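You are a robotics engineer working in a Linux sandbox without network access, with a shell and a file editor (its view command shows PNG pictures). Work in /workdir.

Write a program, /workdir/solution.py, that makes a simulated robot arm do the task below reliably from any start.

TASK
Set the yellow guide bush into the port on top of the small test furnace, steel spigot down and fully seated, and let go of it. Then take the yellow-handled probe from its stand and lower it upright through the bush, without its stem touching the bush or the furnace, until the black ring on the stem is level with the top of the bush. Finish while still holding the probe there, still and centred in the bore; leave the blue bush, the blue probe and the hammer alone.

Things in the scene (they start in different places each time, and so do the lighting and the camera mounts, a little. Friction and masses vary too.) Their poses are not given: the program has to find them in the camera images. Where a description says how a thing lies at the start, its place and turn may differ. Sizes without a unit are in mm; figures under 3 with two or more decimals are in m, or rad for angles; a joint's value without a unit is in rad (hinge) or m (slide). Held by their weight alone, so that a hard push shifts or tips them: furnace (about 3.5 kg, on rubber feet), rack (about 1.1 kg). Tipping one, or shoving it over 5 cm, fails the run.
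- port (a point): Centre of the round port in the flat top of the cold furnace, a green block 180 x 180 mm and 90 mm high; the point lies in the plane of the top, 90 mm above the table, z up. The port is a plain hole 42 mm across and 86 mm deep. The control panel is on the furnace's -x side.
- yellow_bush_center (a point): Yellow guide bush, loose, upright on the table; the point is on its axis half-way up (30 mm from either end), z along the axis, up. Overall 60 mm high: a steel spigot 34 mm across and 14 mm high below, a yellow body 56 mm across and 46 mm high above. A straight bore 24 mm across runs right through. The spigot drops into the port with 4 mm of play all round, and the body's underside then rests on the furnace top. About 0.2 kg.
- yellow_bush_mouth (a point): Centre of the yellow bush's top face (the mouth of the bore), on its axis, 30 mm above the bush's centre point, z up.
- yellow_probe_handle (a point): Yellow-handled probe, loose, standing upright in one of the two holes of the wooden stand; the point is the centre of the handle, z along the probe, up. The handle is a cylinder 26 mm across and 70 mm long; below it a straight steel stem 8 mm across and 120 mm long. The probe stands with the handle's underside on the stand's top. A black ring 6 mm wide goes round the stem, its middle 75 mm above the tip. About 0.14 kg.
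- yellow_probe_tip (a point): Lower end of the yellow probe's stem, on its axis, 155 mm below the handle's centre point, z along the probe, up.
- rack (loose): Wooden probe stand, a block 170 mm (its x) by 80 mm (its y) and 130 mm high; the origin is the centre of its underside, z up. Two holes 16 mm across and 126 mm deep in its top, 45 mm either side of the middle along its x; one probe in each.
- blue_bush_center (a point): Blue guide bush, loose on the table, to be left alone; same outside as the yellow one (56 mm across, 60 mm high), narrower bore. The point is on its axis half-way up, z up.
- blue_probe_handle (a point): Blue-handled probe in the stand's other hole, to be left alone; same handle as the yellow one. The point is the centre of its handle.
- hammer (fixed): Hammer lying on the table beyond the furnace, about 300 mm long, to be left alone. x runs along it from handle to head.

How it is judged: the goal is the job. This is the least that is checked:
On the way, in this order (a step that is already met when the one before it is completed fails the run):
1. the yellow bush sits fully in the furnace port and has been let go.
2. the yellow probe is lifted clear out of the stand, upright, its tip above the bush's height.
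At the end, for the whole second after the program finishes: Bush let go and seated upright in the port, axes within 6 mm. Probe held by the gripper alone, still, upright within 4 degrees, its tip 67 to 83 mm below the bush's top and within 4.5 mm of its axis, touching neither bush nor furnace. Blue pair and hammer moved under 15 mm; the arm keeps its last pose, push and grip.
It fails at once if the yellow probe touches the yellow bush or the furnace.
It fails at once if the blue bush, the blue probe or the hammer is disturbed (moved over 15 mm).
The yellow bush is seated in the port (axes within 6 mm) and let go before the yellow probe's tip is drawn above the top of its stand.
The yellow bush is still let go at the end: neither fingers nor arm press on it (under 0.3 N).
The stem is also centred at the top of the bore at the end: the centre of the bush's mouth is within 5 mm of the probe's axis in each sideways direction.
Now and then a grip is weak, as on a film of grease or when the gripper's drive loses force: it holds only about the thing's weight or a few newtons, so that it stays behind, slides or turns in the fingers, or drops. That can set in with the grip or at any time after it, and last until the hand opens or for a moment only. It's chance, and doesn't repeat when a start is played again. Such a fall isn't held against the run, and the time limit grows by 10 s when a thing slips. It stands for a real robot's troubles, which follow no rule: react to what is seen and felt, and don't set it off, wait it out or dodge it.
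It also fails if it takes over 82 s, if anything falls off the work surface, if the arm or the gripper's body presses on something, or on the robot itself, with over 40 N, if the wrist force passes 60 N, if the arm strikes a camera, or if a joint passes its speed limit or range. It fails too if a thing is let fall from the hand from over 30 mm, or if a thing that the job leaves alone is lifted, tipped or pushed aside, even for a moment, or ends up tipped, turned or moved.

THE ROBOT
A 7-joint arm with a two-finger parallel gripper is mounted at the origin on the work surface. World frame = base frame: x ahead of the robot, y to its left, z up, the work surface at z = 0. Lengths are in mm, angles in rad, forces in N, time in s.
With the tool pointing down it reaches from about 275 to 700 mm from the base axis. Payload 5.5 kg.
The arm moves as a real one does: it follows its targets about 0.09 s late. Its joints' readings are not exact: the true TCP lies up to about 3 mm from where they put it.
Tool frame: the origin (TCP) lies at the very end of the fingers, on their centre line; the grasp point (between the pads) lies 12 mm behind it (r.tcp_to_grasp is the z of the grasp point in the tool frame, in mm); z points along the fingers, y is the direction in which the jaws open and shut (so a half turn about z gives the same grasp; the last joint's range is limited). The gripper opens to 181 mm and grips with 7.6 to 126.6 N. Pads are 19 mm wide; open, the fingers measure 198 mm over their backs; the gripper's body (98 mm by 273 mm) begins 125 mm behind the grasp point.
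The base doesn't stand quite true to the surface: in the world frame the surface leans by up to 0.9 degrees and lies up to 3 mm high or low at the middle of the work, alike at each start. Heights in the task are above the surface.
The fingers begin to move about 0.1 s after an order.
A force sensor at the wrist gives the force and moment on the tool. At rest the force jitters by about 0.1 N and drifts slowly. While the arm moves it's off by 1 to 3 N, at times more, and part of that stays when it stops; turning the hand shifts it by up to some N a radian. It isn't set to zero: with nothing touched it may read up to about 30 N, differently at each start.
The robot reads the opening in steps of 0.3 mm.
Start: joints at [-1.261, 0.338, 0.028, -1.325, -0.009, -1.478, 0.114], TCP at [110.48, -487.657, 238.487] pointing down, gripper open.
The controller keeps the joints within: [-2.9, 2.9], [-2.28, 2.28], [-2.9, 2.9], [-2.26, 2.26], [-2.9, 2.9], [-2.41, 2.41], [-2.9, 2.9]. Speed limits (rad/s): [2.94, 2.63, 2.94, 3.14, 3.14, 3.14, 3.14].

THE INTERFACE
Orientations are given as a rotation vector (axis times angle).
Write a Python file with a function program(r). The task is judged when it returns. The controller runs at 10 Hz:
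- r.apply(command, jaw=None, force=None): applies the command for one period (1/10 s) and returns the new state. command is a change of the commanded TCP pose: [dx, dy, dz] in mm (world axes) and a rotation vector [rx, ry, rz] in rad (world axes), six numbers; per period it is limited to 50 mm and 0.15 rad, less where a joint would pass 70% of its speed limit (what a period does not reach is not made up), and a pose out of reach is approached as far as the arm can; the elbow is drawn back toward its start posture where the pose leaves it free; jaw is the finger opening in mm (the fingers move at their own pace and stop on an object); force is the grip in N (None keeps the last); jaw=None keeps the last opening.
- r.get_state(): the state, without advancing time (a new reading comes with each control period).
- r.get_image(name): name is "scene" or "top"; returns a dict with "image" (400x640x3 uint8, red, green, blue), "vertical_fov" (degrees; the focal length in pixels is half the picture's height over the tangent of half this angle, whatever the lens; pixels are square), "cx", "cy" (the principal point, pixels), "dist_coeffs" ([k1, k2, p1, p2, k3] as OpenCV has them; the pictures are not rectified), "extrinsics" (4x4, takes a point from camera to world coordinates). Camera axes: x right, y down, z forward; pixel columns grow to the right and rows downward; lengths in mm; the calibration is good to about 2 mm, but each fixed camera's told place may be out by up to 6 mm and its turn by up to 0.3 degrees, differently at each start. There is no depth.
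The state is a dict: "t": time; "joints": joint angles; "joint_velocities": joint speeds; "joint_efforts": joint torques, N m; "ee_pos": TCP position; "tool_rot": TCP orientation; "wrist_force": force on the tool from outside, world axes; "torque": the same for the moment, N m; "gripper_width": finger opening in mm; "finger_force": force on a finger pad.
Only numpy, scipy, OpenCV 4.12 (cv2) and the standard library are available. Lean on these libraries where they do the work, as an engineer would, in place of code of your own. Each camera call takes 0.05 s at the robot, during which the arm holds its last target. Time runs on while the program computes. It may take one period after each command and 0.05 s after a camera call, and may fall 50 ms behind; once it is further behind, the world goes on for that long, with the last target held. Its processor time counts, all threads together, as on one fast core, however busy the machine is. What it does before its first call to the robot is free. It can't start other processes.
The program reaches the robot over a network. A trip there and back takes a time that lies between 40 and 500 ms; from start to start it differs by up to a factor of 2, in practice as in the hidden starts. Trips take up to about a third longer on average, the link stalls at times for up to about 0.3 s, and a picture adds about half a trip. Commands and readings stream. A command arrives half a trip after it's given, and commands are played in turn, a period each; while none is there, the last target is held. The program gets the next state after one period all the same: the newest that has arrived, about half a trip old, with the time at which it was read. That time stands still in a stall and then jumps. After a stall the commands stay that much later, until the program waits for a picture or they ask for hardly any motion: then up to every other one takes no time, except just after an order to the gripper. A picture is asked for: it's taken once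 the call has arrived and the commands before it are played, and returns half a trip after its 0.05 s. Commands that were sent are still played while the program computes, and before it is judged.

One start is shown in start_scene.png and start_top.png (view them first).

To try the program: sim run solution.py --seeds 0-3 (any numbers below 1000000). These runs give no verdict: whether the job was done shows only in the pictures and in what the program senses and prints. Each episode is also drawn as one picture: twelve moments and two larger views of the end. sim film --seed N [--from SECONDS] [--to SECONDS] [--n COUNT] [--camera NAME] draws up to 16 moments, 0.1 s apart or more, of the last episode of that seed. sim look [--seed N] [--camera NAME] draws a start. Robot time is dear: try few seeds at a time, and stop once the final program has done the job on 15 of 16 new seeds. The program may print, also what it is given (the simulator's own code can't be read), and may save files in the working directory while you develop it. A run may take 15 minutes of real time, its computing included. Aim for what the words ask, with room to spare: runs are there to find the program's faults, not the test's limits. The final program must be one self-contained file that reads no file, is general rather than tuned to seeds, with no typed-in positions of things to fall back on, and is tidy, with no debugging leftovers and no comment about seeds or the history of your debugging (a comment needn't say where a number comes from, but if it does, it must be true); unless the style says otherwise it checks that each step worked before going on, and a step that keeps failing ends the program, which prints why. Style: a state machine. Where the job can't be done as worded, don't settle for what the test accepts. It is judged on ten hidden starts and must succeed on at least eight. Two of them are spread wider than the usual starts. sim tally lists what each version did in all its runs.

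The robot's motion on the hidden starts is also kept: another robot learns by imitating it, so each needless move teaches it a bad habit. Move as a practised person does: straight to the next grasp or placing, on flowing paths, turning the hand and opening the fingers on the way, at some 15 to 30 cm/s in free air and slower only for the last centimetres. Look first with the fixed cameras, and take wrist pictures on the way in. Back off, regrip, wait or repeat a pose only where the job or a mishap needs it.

View /workdir/start_scene.png

View /workdir/start_top.png

```bash
cd /workdir; ls -la; sim --help; sim run --help; sim look --help; sim film --help; nproc; python3 -V
```

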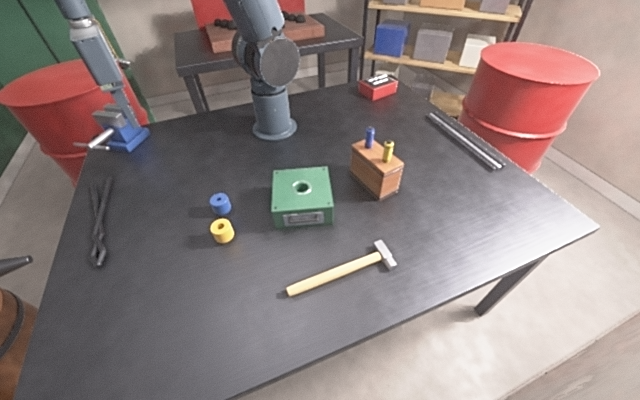

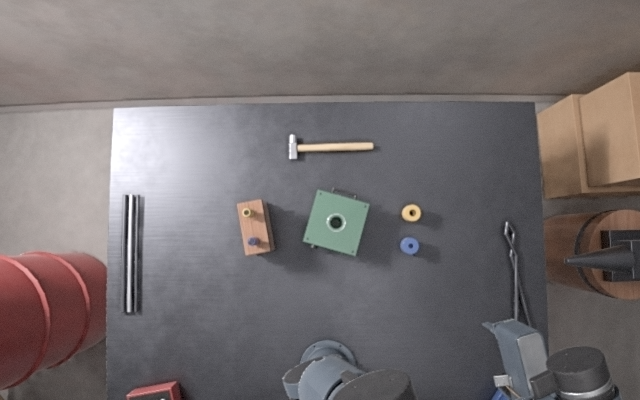

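```text
total 676
drwxr-xr-x  3 agent agent   4096 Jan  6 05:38 .
drwxr-xr-x 23 root  root    4096 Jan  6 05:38 ..
drwxr-xr-x  2 agent agent   4096 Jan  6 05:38 pics
-rw-r--r--  1 agent agent 361053 Jan  1  1970 start_scene.png
-rw-r--r--  1 agent agent 315209 Jan  1  1970 start_top.png
usage: sim [-h] {run,look,film,tally} ...

positional arguments:
  {run,look,film,tally}

options:
  -h, --help            show this help message and exit
usage: sim run [-h] [--seeds SEEDS] [--film] program

positional arguments:
  program

options:
  -h, --help     show this help message and exit
  --seeds SEEDS
  --film
usage: sim look [-h] [--seed SEED] [--camera CAMERA]

options:
  -h, --help       show this help message and exit
  --seed SEED
  --camera CAMERA
usage: sim film [-h] [--seed SEED] [--from START] [--to STOP] [--n N]
                [--camera CAMERA]

options:
  -h, --help       show this help message and exit
  --seed SEED
  --from START
  --to STOP
  --n N
  --camera CAMERA
4
Python 3.13.15
```

```bash
cd /workdir; ls -la . pics; sim tally; mkdir -p data; cat > grab.py <<'E'
import numpy as np, pickle, time, os
def program(r):
    s=r.get_state(); print(s)
    out={'state':s}
    for n in ('scene','top'):
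        out[n]=[r.get_image(n) for _ in range(3)]
        print({k:v for k,v in out[n][0].items() if k!='image'}, r.get_state()['t'])
    i=len([f for f in os.listdir('data') if f.startswith('g')])
    pickle.dump(out,open('data/g%d_%d.pkl'%(i,int(out['top'][0]['extrinsics'][0][3]*1000)),'wb'))
E
sim run grab.py --seeds 0-1; ls data pics; sim look --seed 2 --camera top
```

```text
.:
total 676
drwxr-xr-x  3 agent agent   4096 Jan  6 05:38 .
drwxr-xr-x 23 root  root    4096 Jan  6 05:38 ..
drwxr-xr-x  2 agent agent   4096 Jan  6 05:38 pics
-rw-r--r--  1 agent agent 361053 Jan  1  1970 start_scene.png
-rw-r--r--  1 agent agent 315209 Jan  1  1970 start_top.png

pics:
total 8
drwxr-xr-x 2 agent agent 4096 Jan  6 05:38 .
drwxr-xr-x 3 agent agent 4096 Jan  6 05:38 ..
no runs yet
seed 0: ran (2.33 s)
  peaks (forces smoothed over 0.04 s; joint_speed as a share of its limit): {'wrist_N': 0.05, 'joint_speed': 0.0}
  printed:
    {'t': 0.0, 'joints': array([-1.26120368,  0.33866381,  0.02810247, -1.32553677, -0.00920191,
           -1.4785247 ,  0.11411674]), 'joint_velocities': array([-2.60452659e-03, -1.02321599e-03, -2.13655325e-03, -6.40473591e-05,
            1.06815378e-03,  4.00056391e-03,  3.12592892e-04]), 'joint_efforts': array([-5.59737743e-01, -7.06444805e+01, -3.45680456e+00,  2.57667469e+01,
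           -2.44099880e+00,  3.04630992e-02,  6.41927549e-02]), 'ee_pos': array([ 110.47237802, -487.34428406,  238.05649156]), 'tool_rot': array([-2.45413616e+00,  1.96024057e+00,  1.19247782e-03]), 'wrist_force': array([  3.8914514 ,   7.32064434, -12.25195366]), 'torque': array([ 0.250633  , -0.01842081,  0.0651047 ]), 'finger_force': 0.0, 'gripper_width': 180.81}
    {'vertical_fov': 71.50221152855823, 'cx': 323.0501791483217, 'cy': 197.82848980994126, 'dist_coeffs': array([-0.02699465,  0.        ,  0.        ,  0.        ,  0.        ]), 'extrinsics': array([[ 3.79520801e-01,  6.84675897e-01, -6.22240209e-01,
             1.08944526e+03],
           [ 9.25054739e-01, -2.69615415e-01,  2.67546740e-01,
            -2.09900709e+02],
           [ 1.54172517e-02, -6.77145807e-01, -7.35687341e-01,
             7.10810326e+02],
           [ 0.00000000e+00,  0.00000000e+00,  0.00000000e+00,
             1.00000000e+00]])} 0.4667
    {'vertical_fov': 56.08233827815408, 'cx': 327.1186973692102, 'cy': 198.1193809757197, 'dist_coeffs': array([-0.07608244,  0.        ,  0.        ,  0.        ,  0.        ]), 'extrinsics': array([[-7.33104596e-03, -9.94089497e-01,  1.08315871e-01,
             4.64166245e+02],
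           [-9.99929110e-01,  8.30391871e-03,  8.53348735e-03,
            -1.70275780e+01],
           [-9.38249634e-03, -1.08245633e-01, -9.94079902e-01,
             1.33282655e+03],
           [ 0.00000000e+00,  0.00000000e+00,  0.00000000e+00,
             1.00000000e+00]])} 0.9917
seed 1: ran (2.48 s)
  peaks (forces smoothed over 0.04 s; joint_speed as a share of its limit): {'wrist_N': 0.05, 'joint_speed': 0.0}
  printed:
    {'t': 0.0, 'joints': array([-1.26119296,  0.33867363,  0.02808752, -1.32554744, -0.00919888,
           -1.47849634,  0.11409555]), 'joint_velocities': array([-2.22999411e-03, -7.20376083e-05,  2.74995028e-03,  2.15166838e-03,
            1.38965498e-03,  2.05644798e-03,  1.04637027e-03]), 'joint_efforts': array([-5.50371907e-01, -7.05747898e+01, -3.42330169e+00,  2.58497059e+01,
           -2.37891920e+00,  5.72292162e-02,  6.31015857e-02]), 'ee_pos': array([ 110.47353859, -487.34946445,  238.04836275]), 'tool_rot': array([-2.45415774e+00,  1.96022239e+00,  1.18357716e-03]), 'wrist_force': array([ 1.04631335, -7.0921528 , -3.16238535]), 'torque': array([ 0.02238286, -0.02371218,  0.02956133]), 'finger_force': 0.0, 'gripper_width': 180.81}
    {'vertical_fov': 71.50221152855823, 'cx': 323.0501791483217, 'cy': 197.82848980994126, 'dist_coeffs': array([-0.02699465,  0.        ,  0.        ,  0.        ,  0.        ]), 'extrinsics': array([[ 4.21599724e-01,  6.46484734e-01, -6.35854670e-01,
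             1.09234347e+03],
           [ 9.06584201e-01, -2.85864205e-01,  3.10462144e-01,
            -2.30887041e+02],
           [ 1.89409465e-02, -7.07346552e-01, -7.06613116e-01,
             6.72208066e+02],
           [ 0.00000000e+00,  0.00000000e+00,  0.00000000e+00,
             1.00000000e+00]])} 0.5417
    {'vertical_fov': 56.08233827815408, 'cx': 327.1186973692102, 'cy': 198.1193809757197, 'dist_coeffs': array([-0.07608244,  0.        ,  0.        ,  0.        ,  0.        ]), 'extrinsics': array([[-2.00465590e-02, -9.92927758e-01,  1.17015395e-01,
             4.46602795e+02],
           [-9.99693979e-01,  2.16034300e-02,  1.20515849e-02,
            -6.68928464e+00],
           [-1.44942871e-02, -1.16737993e-01, -9.93056976e-01,
             1.35395432e+03],
           [ 0.00000000e+00,  0.00000000e+00,  0.00000000e+00,
             1.00000000e+00]])} 1.125
2 run
data:
g0_464166.pkl
g1_446602.pkl

pics:
picture: /workdir/pics/look_1.png
```

```bash
cd /workdir; ls data pics; cat > crop.py <<'E'
import pickle,cv2,glob,numpy as np
for i,f in enumerate(sorted(glob.glob('data/g*.pkl'))):
    d=pickle.load(open(f,'rb'))
    a=d['top'][0]['image'][110:290,200:460]; b=d['scene'][0]['image'][110:290,170:430]
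    im=np.vstack([cv2.resize(x,None,fx=5,fy=5,interpolation=cv2.INTER_CUBIC) for x in (a,b)])
    cv2.imwrite('pics/c%d.png'%i,im[...,::-1])
    print(np.std(d['top'][0]['image'].astype(float)-d['top'][1]['image']))
E
python3 crop.py; python3 -c "
import cv2; print(cv2.imread('pics/look_1.png').shape)"
```

View /workdir/pics/c0.png

View /workdir/pics/look_1.png

```text
data:
g0_464166.pkl
g1_446602.pkl

pics:
look_1.png
2.813434328890595
2.785799713534707
(400, 640, 3)
```

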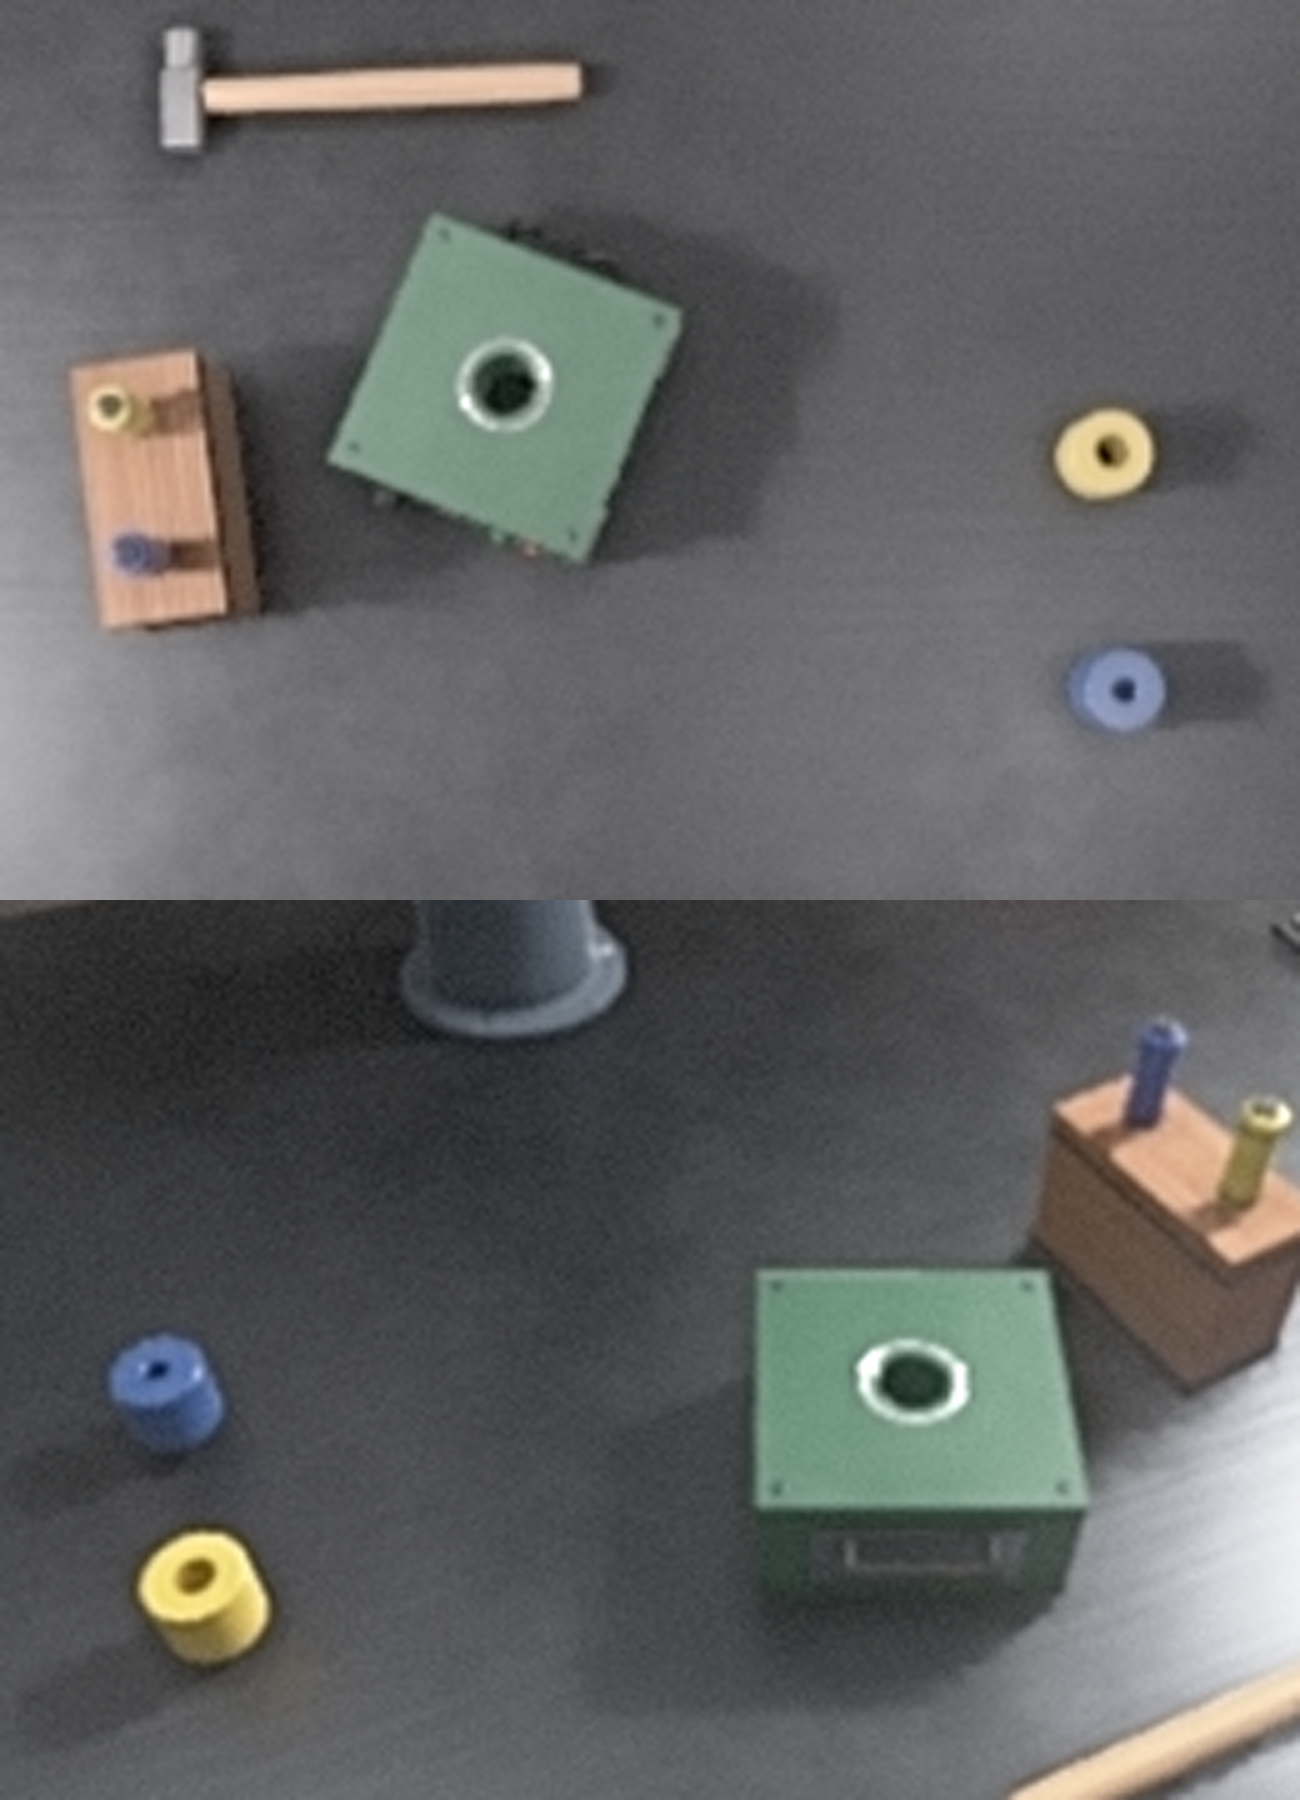

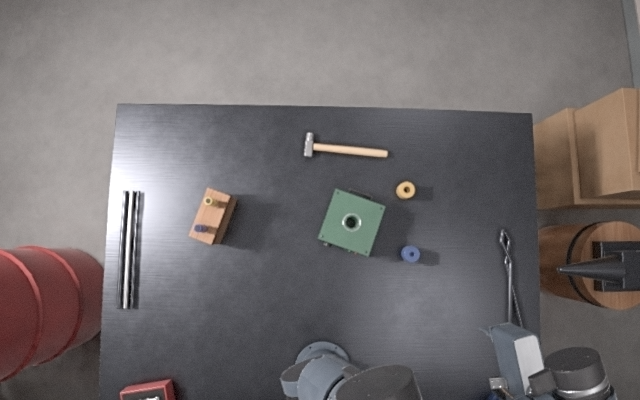

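```bash
cd /workdir; sed -i 's/range(3)/range(1)/; /print/d' grab.py; sed -i 's/    out={.state.:s}/    out={"state":r.get_state()}/' grab.py; cat grab.py; sim run grab.py --seeds 2-11 | grep -v peaks; python3 - <<'E'
import pickle,cv2,glob,numpy as np
fs=sorted(glob.glob('data/g*.pkl'));print(fs)
D=[pickle.load(open(f,'rb')) for f in fs]
for n,sl in (('top',np.s_[90:370,140:520]),('scene',np.s_[70:350,120:500])):
    ims=[d[n][0]['image'][sl] for d in D]
    cv2.imwrite('pics/m_%s.png'%n,np.vstack([np.hstack(ims[i:i+4]) for i in (0,4,8)])[...,::-1])
    for d in D: print(d[n][0]['extrinsics'][:3,3].round())
E
```

View /workdir/pics/m_top.png

View /workdir/pics/m_scene.png

```text
import numpy as np, pickle, time, os
def program(r):
    out={"state":r.get_state()}
    for n in ('scene','top'):
        out[n]=[r.get_image(n) for _ in range(1)]
    i=len([f for f in os.listdir('data') if f.startswith('g')])
    pickle.dump(out,open('data/g%d_%d.pkl'%(i,int(out['top'][0]['extrinsics'][0][3]*1000)),'wb'))
seed 2: ran (1.58 s)
seed 3: ran (1.71 s)
seed 4: ran (1.75 s)
seed 5: ran (1.63 s)
seed 6: ran (1.68 s)
seed 7: ran (1.67 s)
seed 8: ran (1.61 s)
seed 9: ran (1.58 s)
seed 10: ran (1.67 s)
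seed 11: ran (1.67 s)
10 run
['data/g0_464166.pkl', 'data/g10_453535.pkl', 'data/g11_483381.pkl', 'data/g1_446602.pkl', 'data/g2_458017.pkl', 'data/g3_456580.pkl', 'data/g4_471044.pkl', 'data/g5_447649.pkl', 'data/g6_456955.pkl', 'data/g7_483740.pkl', 'data/g8_478566.pkl', 'data/g9_443442.pkl']
[ 464.  -17. 1333.]
[ 454.  -15. 1364.]
[ 483.  -17. 1364.]
[ 447.   -7. 1354.]
[ 458.   10. 1359.]
[ 457.    5. 1345.]
[ 471.   -7. 1360.]
[ 448.  -20. 1357.]
[ 457.   -7. 1359.]
[ 484.  -21. 1347.]
[ 479.    2. 1350.]
[ 443.  -16. 1338.]
[1089. -210.  711.]
[1084. -193.  696.]
[1093. -205.  695.]
[1092. -231.  672.]
[1109. -204.  697.]
[1096. -222.  697.]
[1108. -219.  698.]
[1106. -194.  698.]
[1097. -203.  684.]
[1091. -216.  703.]
[1123. -210.  672.]
[1084. -227.  672.]
```

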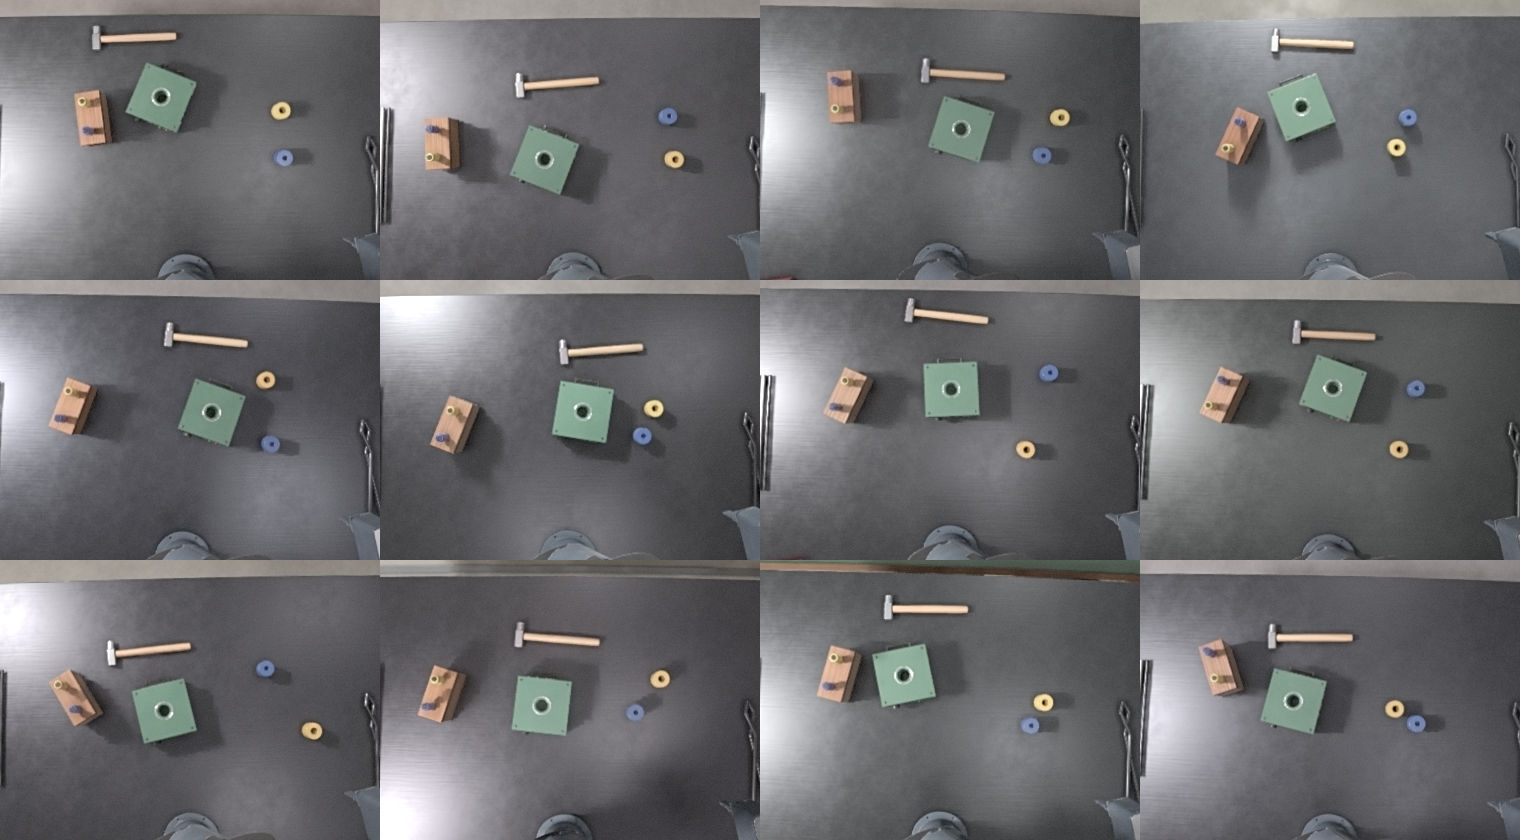

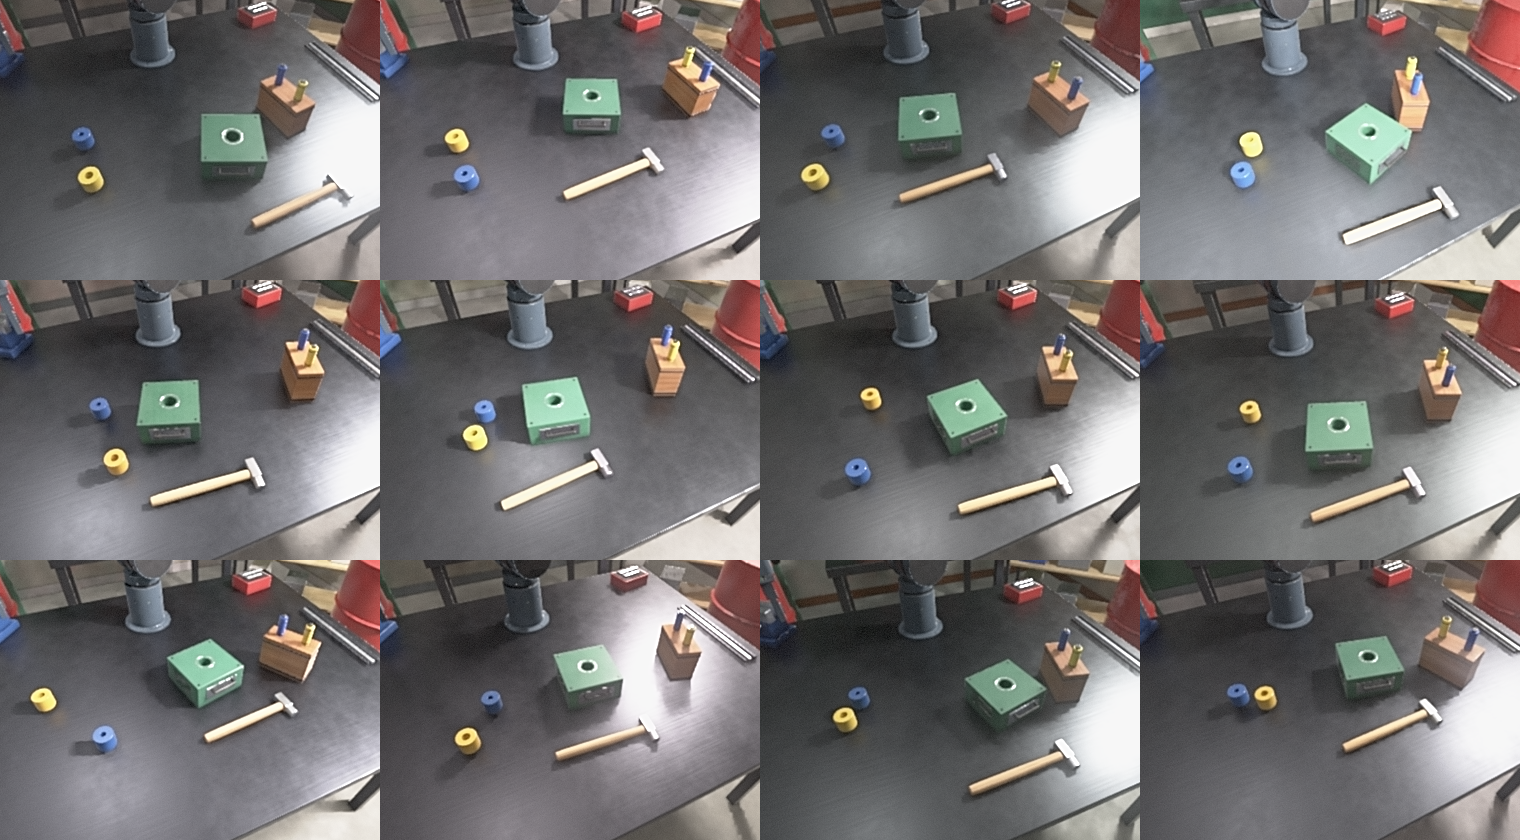

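```bash
cd /workdir; cat > col.py <<'E'
import pickle,cv2,glob,numpy as np
fs=sorted(glob.glob('data/g*.pkl'),key=lambda f:int(f.split('/g')[1].split('_')[0]))
D=[pickle.load(open(f,'rb')) for f in fs]
rows=[]
for d in D:
    row=[]
    for n,sl in (('top',np.s_[110:330,160:500]),('scene',np.s_[105:350,130:470])):
        im=d[n][0]['image']; hsv=cv2.cvtColor(im,cv2.COLOR_RGB2HSV)
        m=np.zeros(im.shape[:2],np.uint8); m[sl]=cv2.inRange(hsv,(19,80,70),(36,255,255))[sl]
        k,l,st,c=cv2.connectedComponentsWithStats(m)
        o=[i for i in np.argsort(-st[:,4])[1:] if st[i,4]>5]
        print(n,[(int(st[i,4]),np.median(hsv[l==i],0).astype(int).tolist()) for i in o],end=' ')
        g=np.zeros(im.shape[:2],np.uint8); g[sl]=cv2.inRange(hsv,(50,40,70),(90,255,255))[sl]
        print('green',np.median(hsv[g>0],0))
        for i in o[:2]:
            x,y=c[i].astype(int); row.append(cv2.resize(im[y-18:y+18,x-18:x+18],None,fx=5,fy=5,interpolation=0))
    rows.append(np.hstack(row))
cv2.imwrite('pics/z.png',np.hstack([np.vstack(rows[:6]),np.vstack(rows[6:])])[...,::-1])
E
python3 col.py
```

View /workdir/pics/z.png

```text
top [(146, [21, 89, 232]), (28, [20, 95, 153]), (9, [20, 85, 80])] green [ 70.  48. 150.]
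scene [(562, [24, 116, 197]), (102, [22, 114, 136])] green [ 72.  57. 155.]
top [(110, [22, 85, 239]), (20, [22, 99, 128]), (20, [21, 100, 159]), (8, [23, 85, 97])] green [ 70.  45. 174.]
scene [(248, [29, 89, 249]), (147, [19, 87, 182]), (108, [27, 95, 250]), (11, [26, 101, 89]), (7, [19, 83, 247]), (7, [26, 88, 97]), (6, [27, 95, 76])] green [ 74.  54. 232.]
top [(8, [19, 96, 129])] green [ 72.  48. 144.]
scene [(405, [23, 106, 249]), (260, [20, 93, 245])] green [ 71.  65. 172.]
top [(128, [22, 85, 235]), (22, [19, 95, 148])] green [ 73.  52. 170.]
scene [(441, [28, 101, 248]), (165, [23, 109, 235]), (9, [25, 85, 110])] green [ 73.  59. 217.]
top [(6, [19, 94, 130])] green [ 72.  47. 166.]
scene [(381, [21, 120, 215]), (117, [20, 142, 154])] green [ 70.  64. 191.]
top [(105, [19, 88, 216]), (8, [19, 86, 96]), (6, [19, 98, 122])] green [ 70.  45. 151.]
scene [(437, [21, 115, 199]), (99, [19, 113, 162]), (38, [19, 80, 223])] green [ 70.  58. 182.]
top [(37, [19, 96, 220])] green [ 72.  48. 155.]
scene [(472, [24, 108, 242]), (154, [19, 87, 188]), (120, [21, 115, 171])] green [ 74.  68. 202.]
top [(72, [19, 88, 232]), (15, [20, 99, 126]), (13, [19, 112, 152])] green [ 72.  44. 169.]
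scene [(501, [21, 121, 202]), (21, [19, 105, 151])] green [ 69.  48. 188.]
top [(147, [21, 88, 247]), (22, [20, 101, 156]), (15, [22, 91, 138]), (11, [21, 84, 96])] green [ 71.  45. 177.]
scene [(489, [23, 122, 185]), (139, [24, 109, 116])] green [ 71.  57. 158.]
top [(114, [19, 86, 229]), (25, [20, 88, 150])] green [ 74.  43. 158.]
scene [(455, [20, 118, 172]), (102, [21, 114, 141])] green [ 71.  57. 161.]
top [(160, [19, 91, 223]), (34, [20, 106, 145]), (10, [23, 88, 129])] green [ 72.  45. 152.]
scene [(462, [23, 109, 238]), (256, [21, 91, 245]), (7, [22, 106, 115]), (7, [19, 81, 255])] green [ 73.  63. 191.]
top [(162, [22, 91, 215]), (14, [21, 90, 84]), (12, [20, 95, 142]), (12, [22, 85, 124])] green [ 72.  45. 144.]
scene [(628, [24, 116, 203]), (119, [23, 124, 141])] green [ 73.  63. 150.]
Traceback (most recent call last):
  File "/workdir/col.py", line 18, in <module>
    cv2.imwrite('pics/z.png',np.hstack([np.vstack(rows[:6]),np.vstack(rows[6:])])[...,::-1])
                                        ~~~~~~~~~^^^^^^^^^^
ValueError: all the input array dimensions except for the concatenation axis must match exactly, but along dimension 1, the array at index 0 has size 720 and the array at index 2 has size 540
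```

```text
The path /workdir/pics/z.png does not exist. Please provide a valid path.
```

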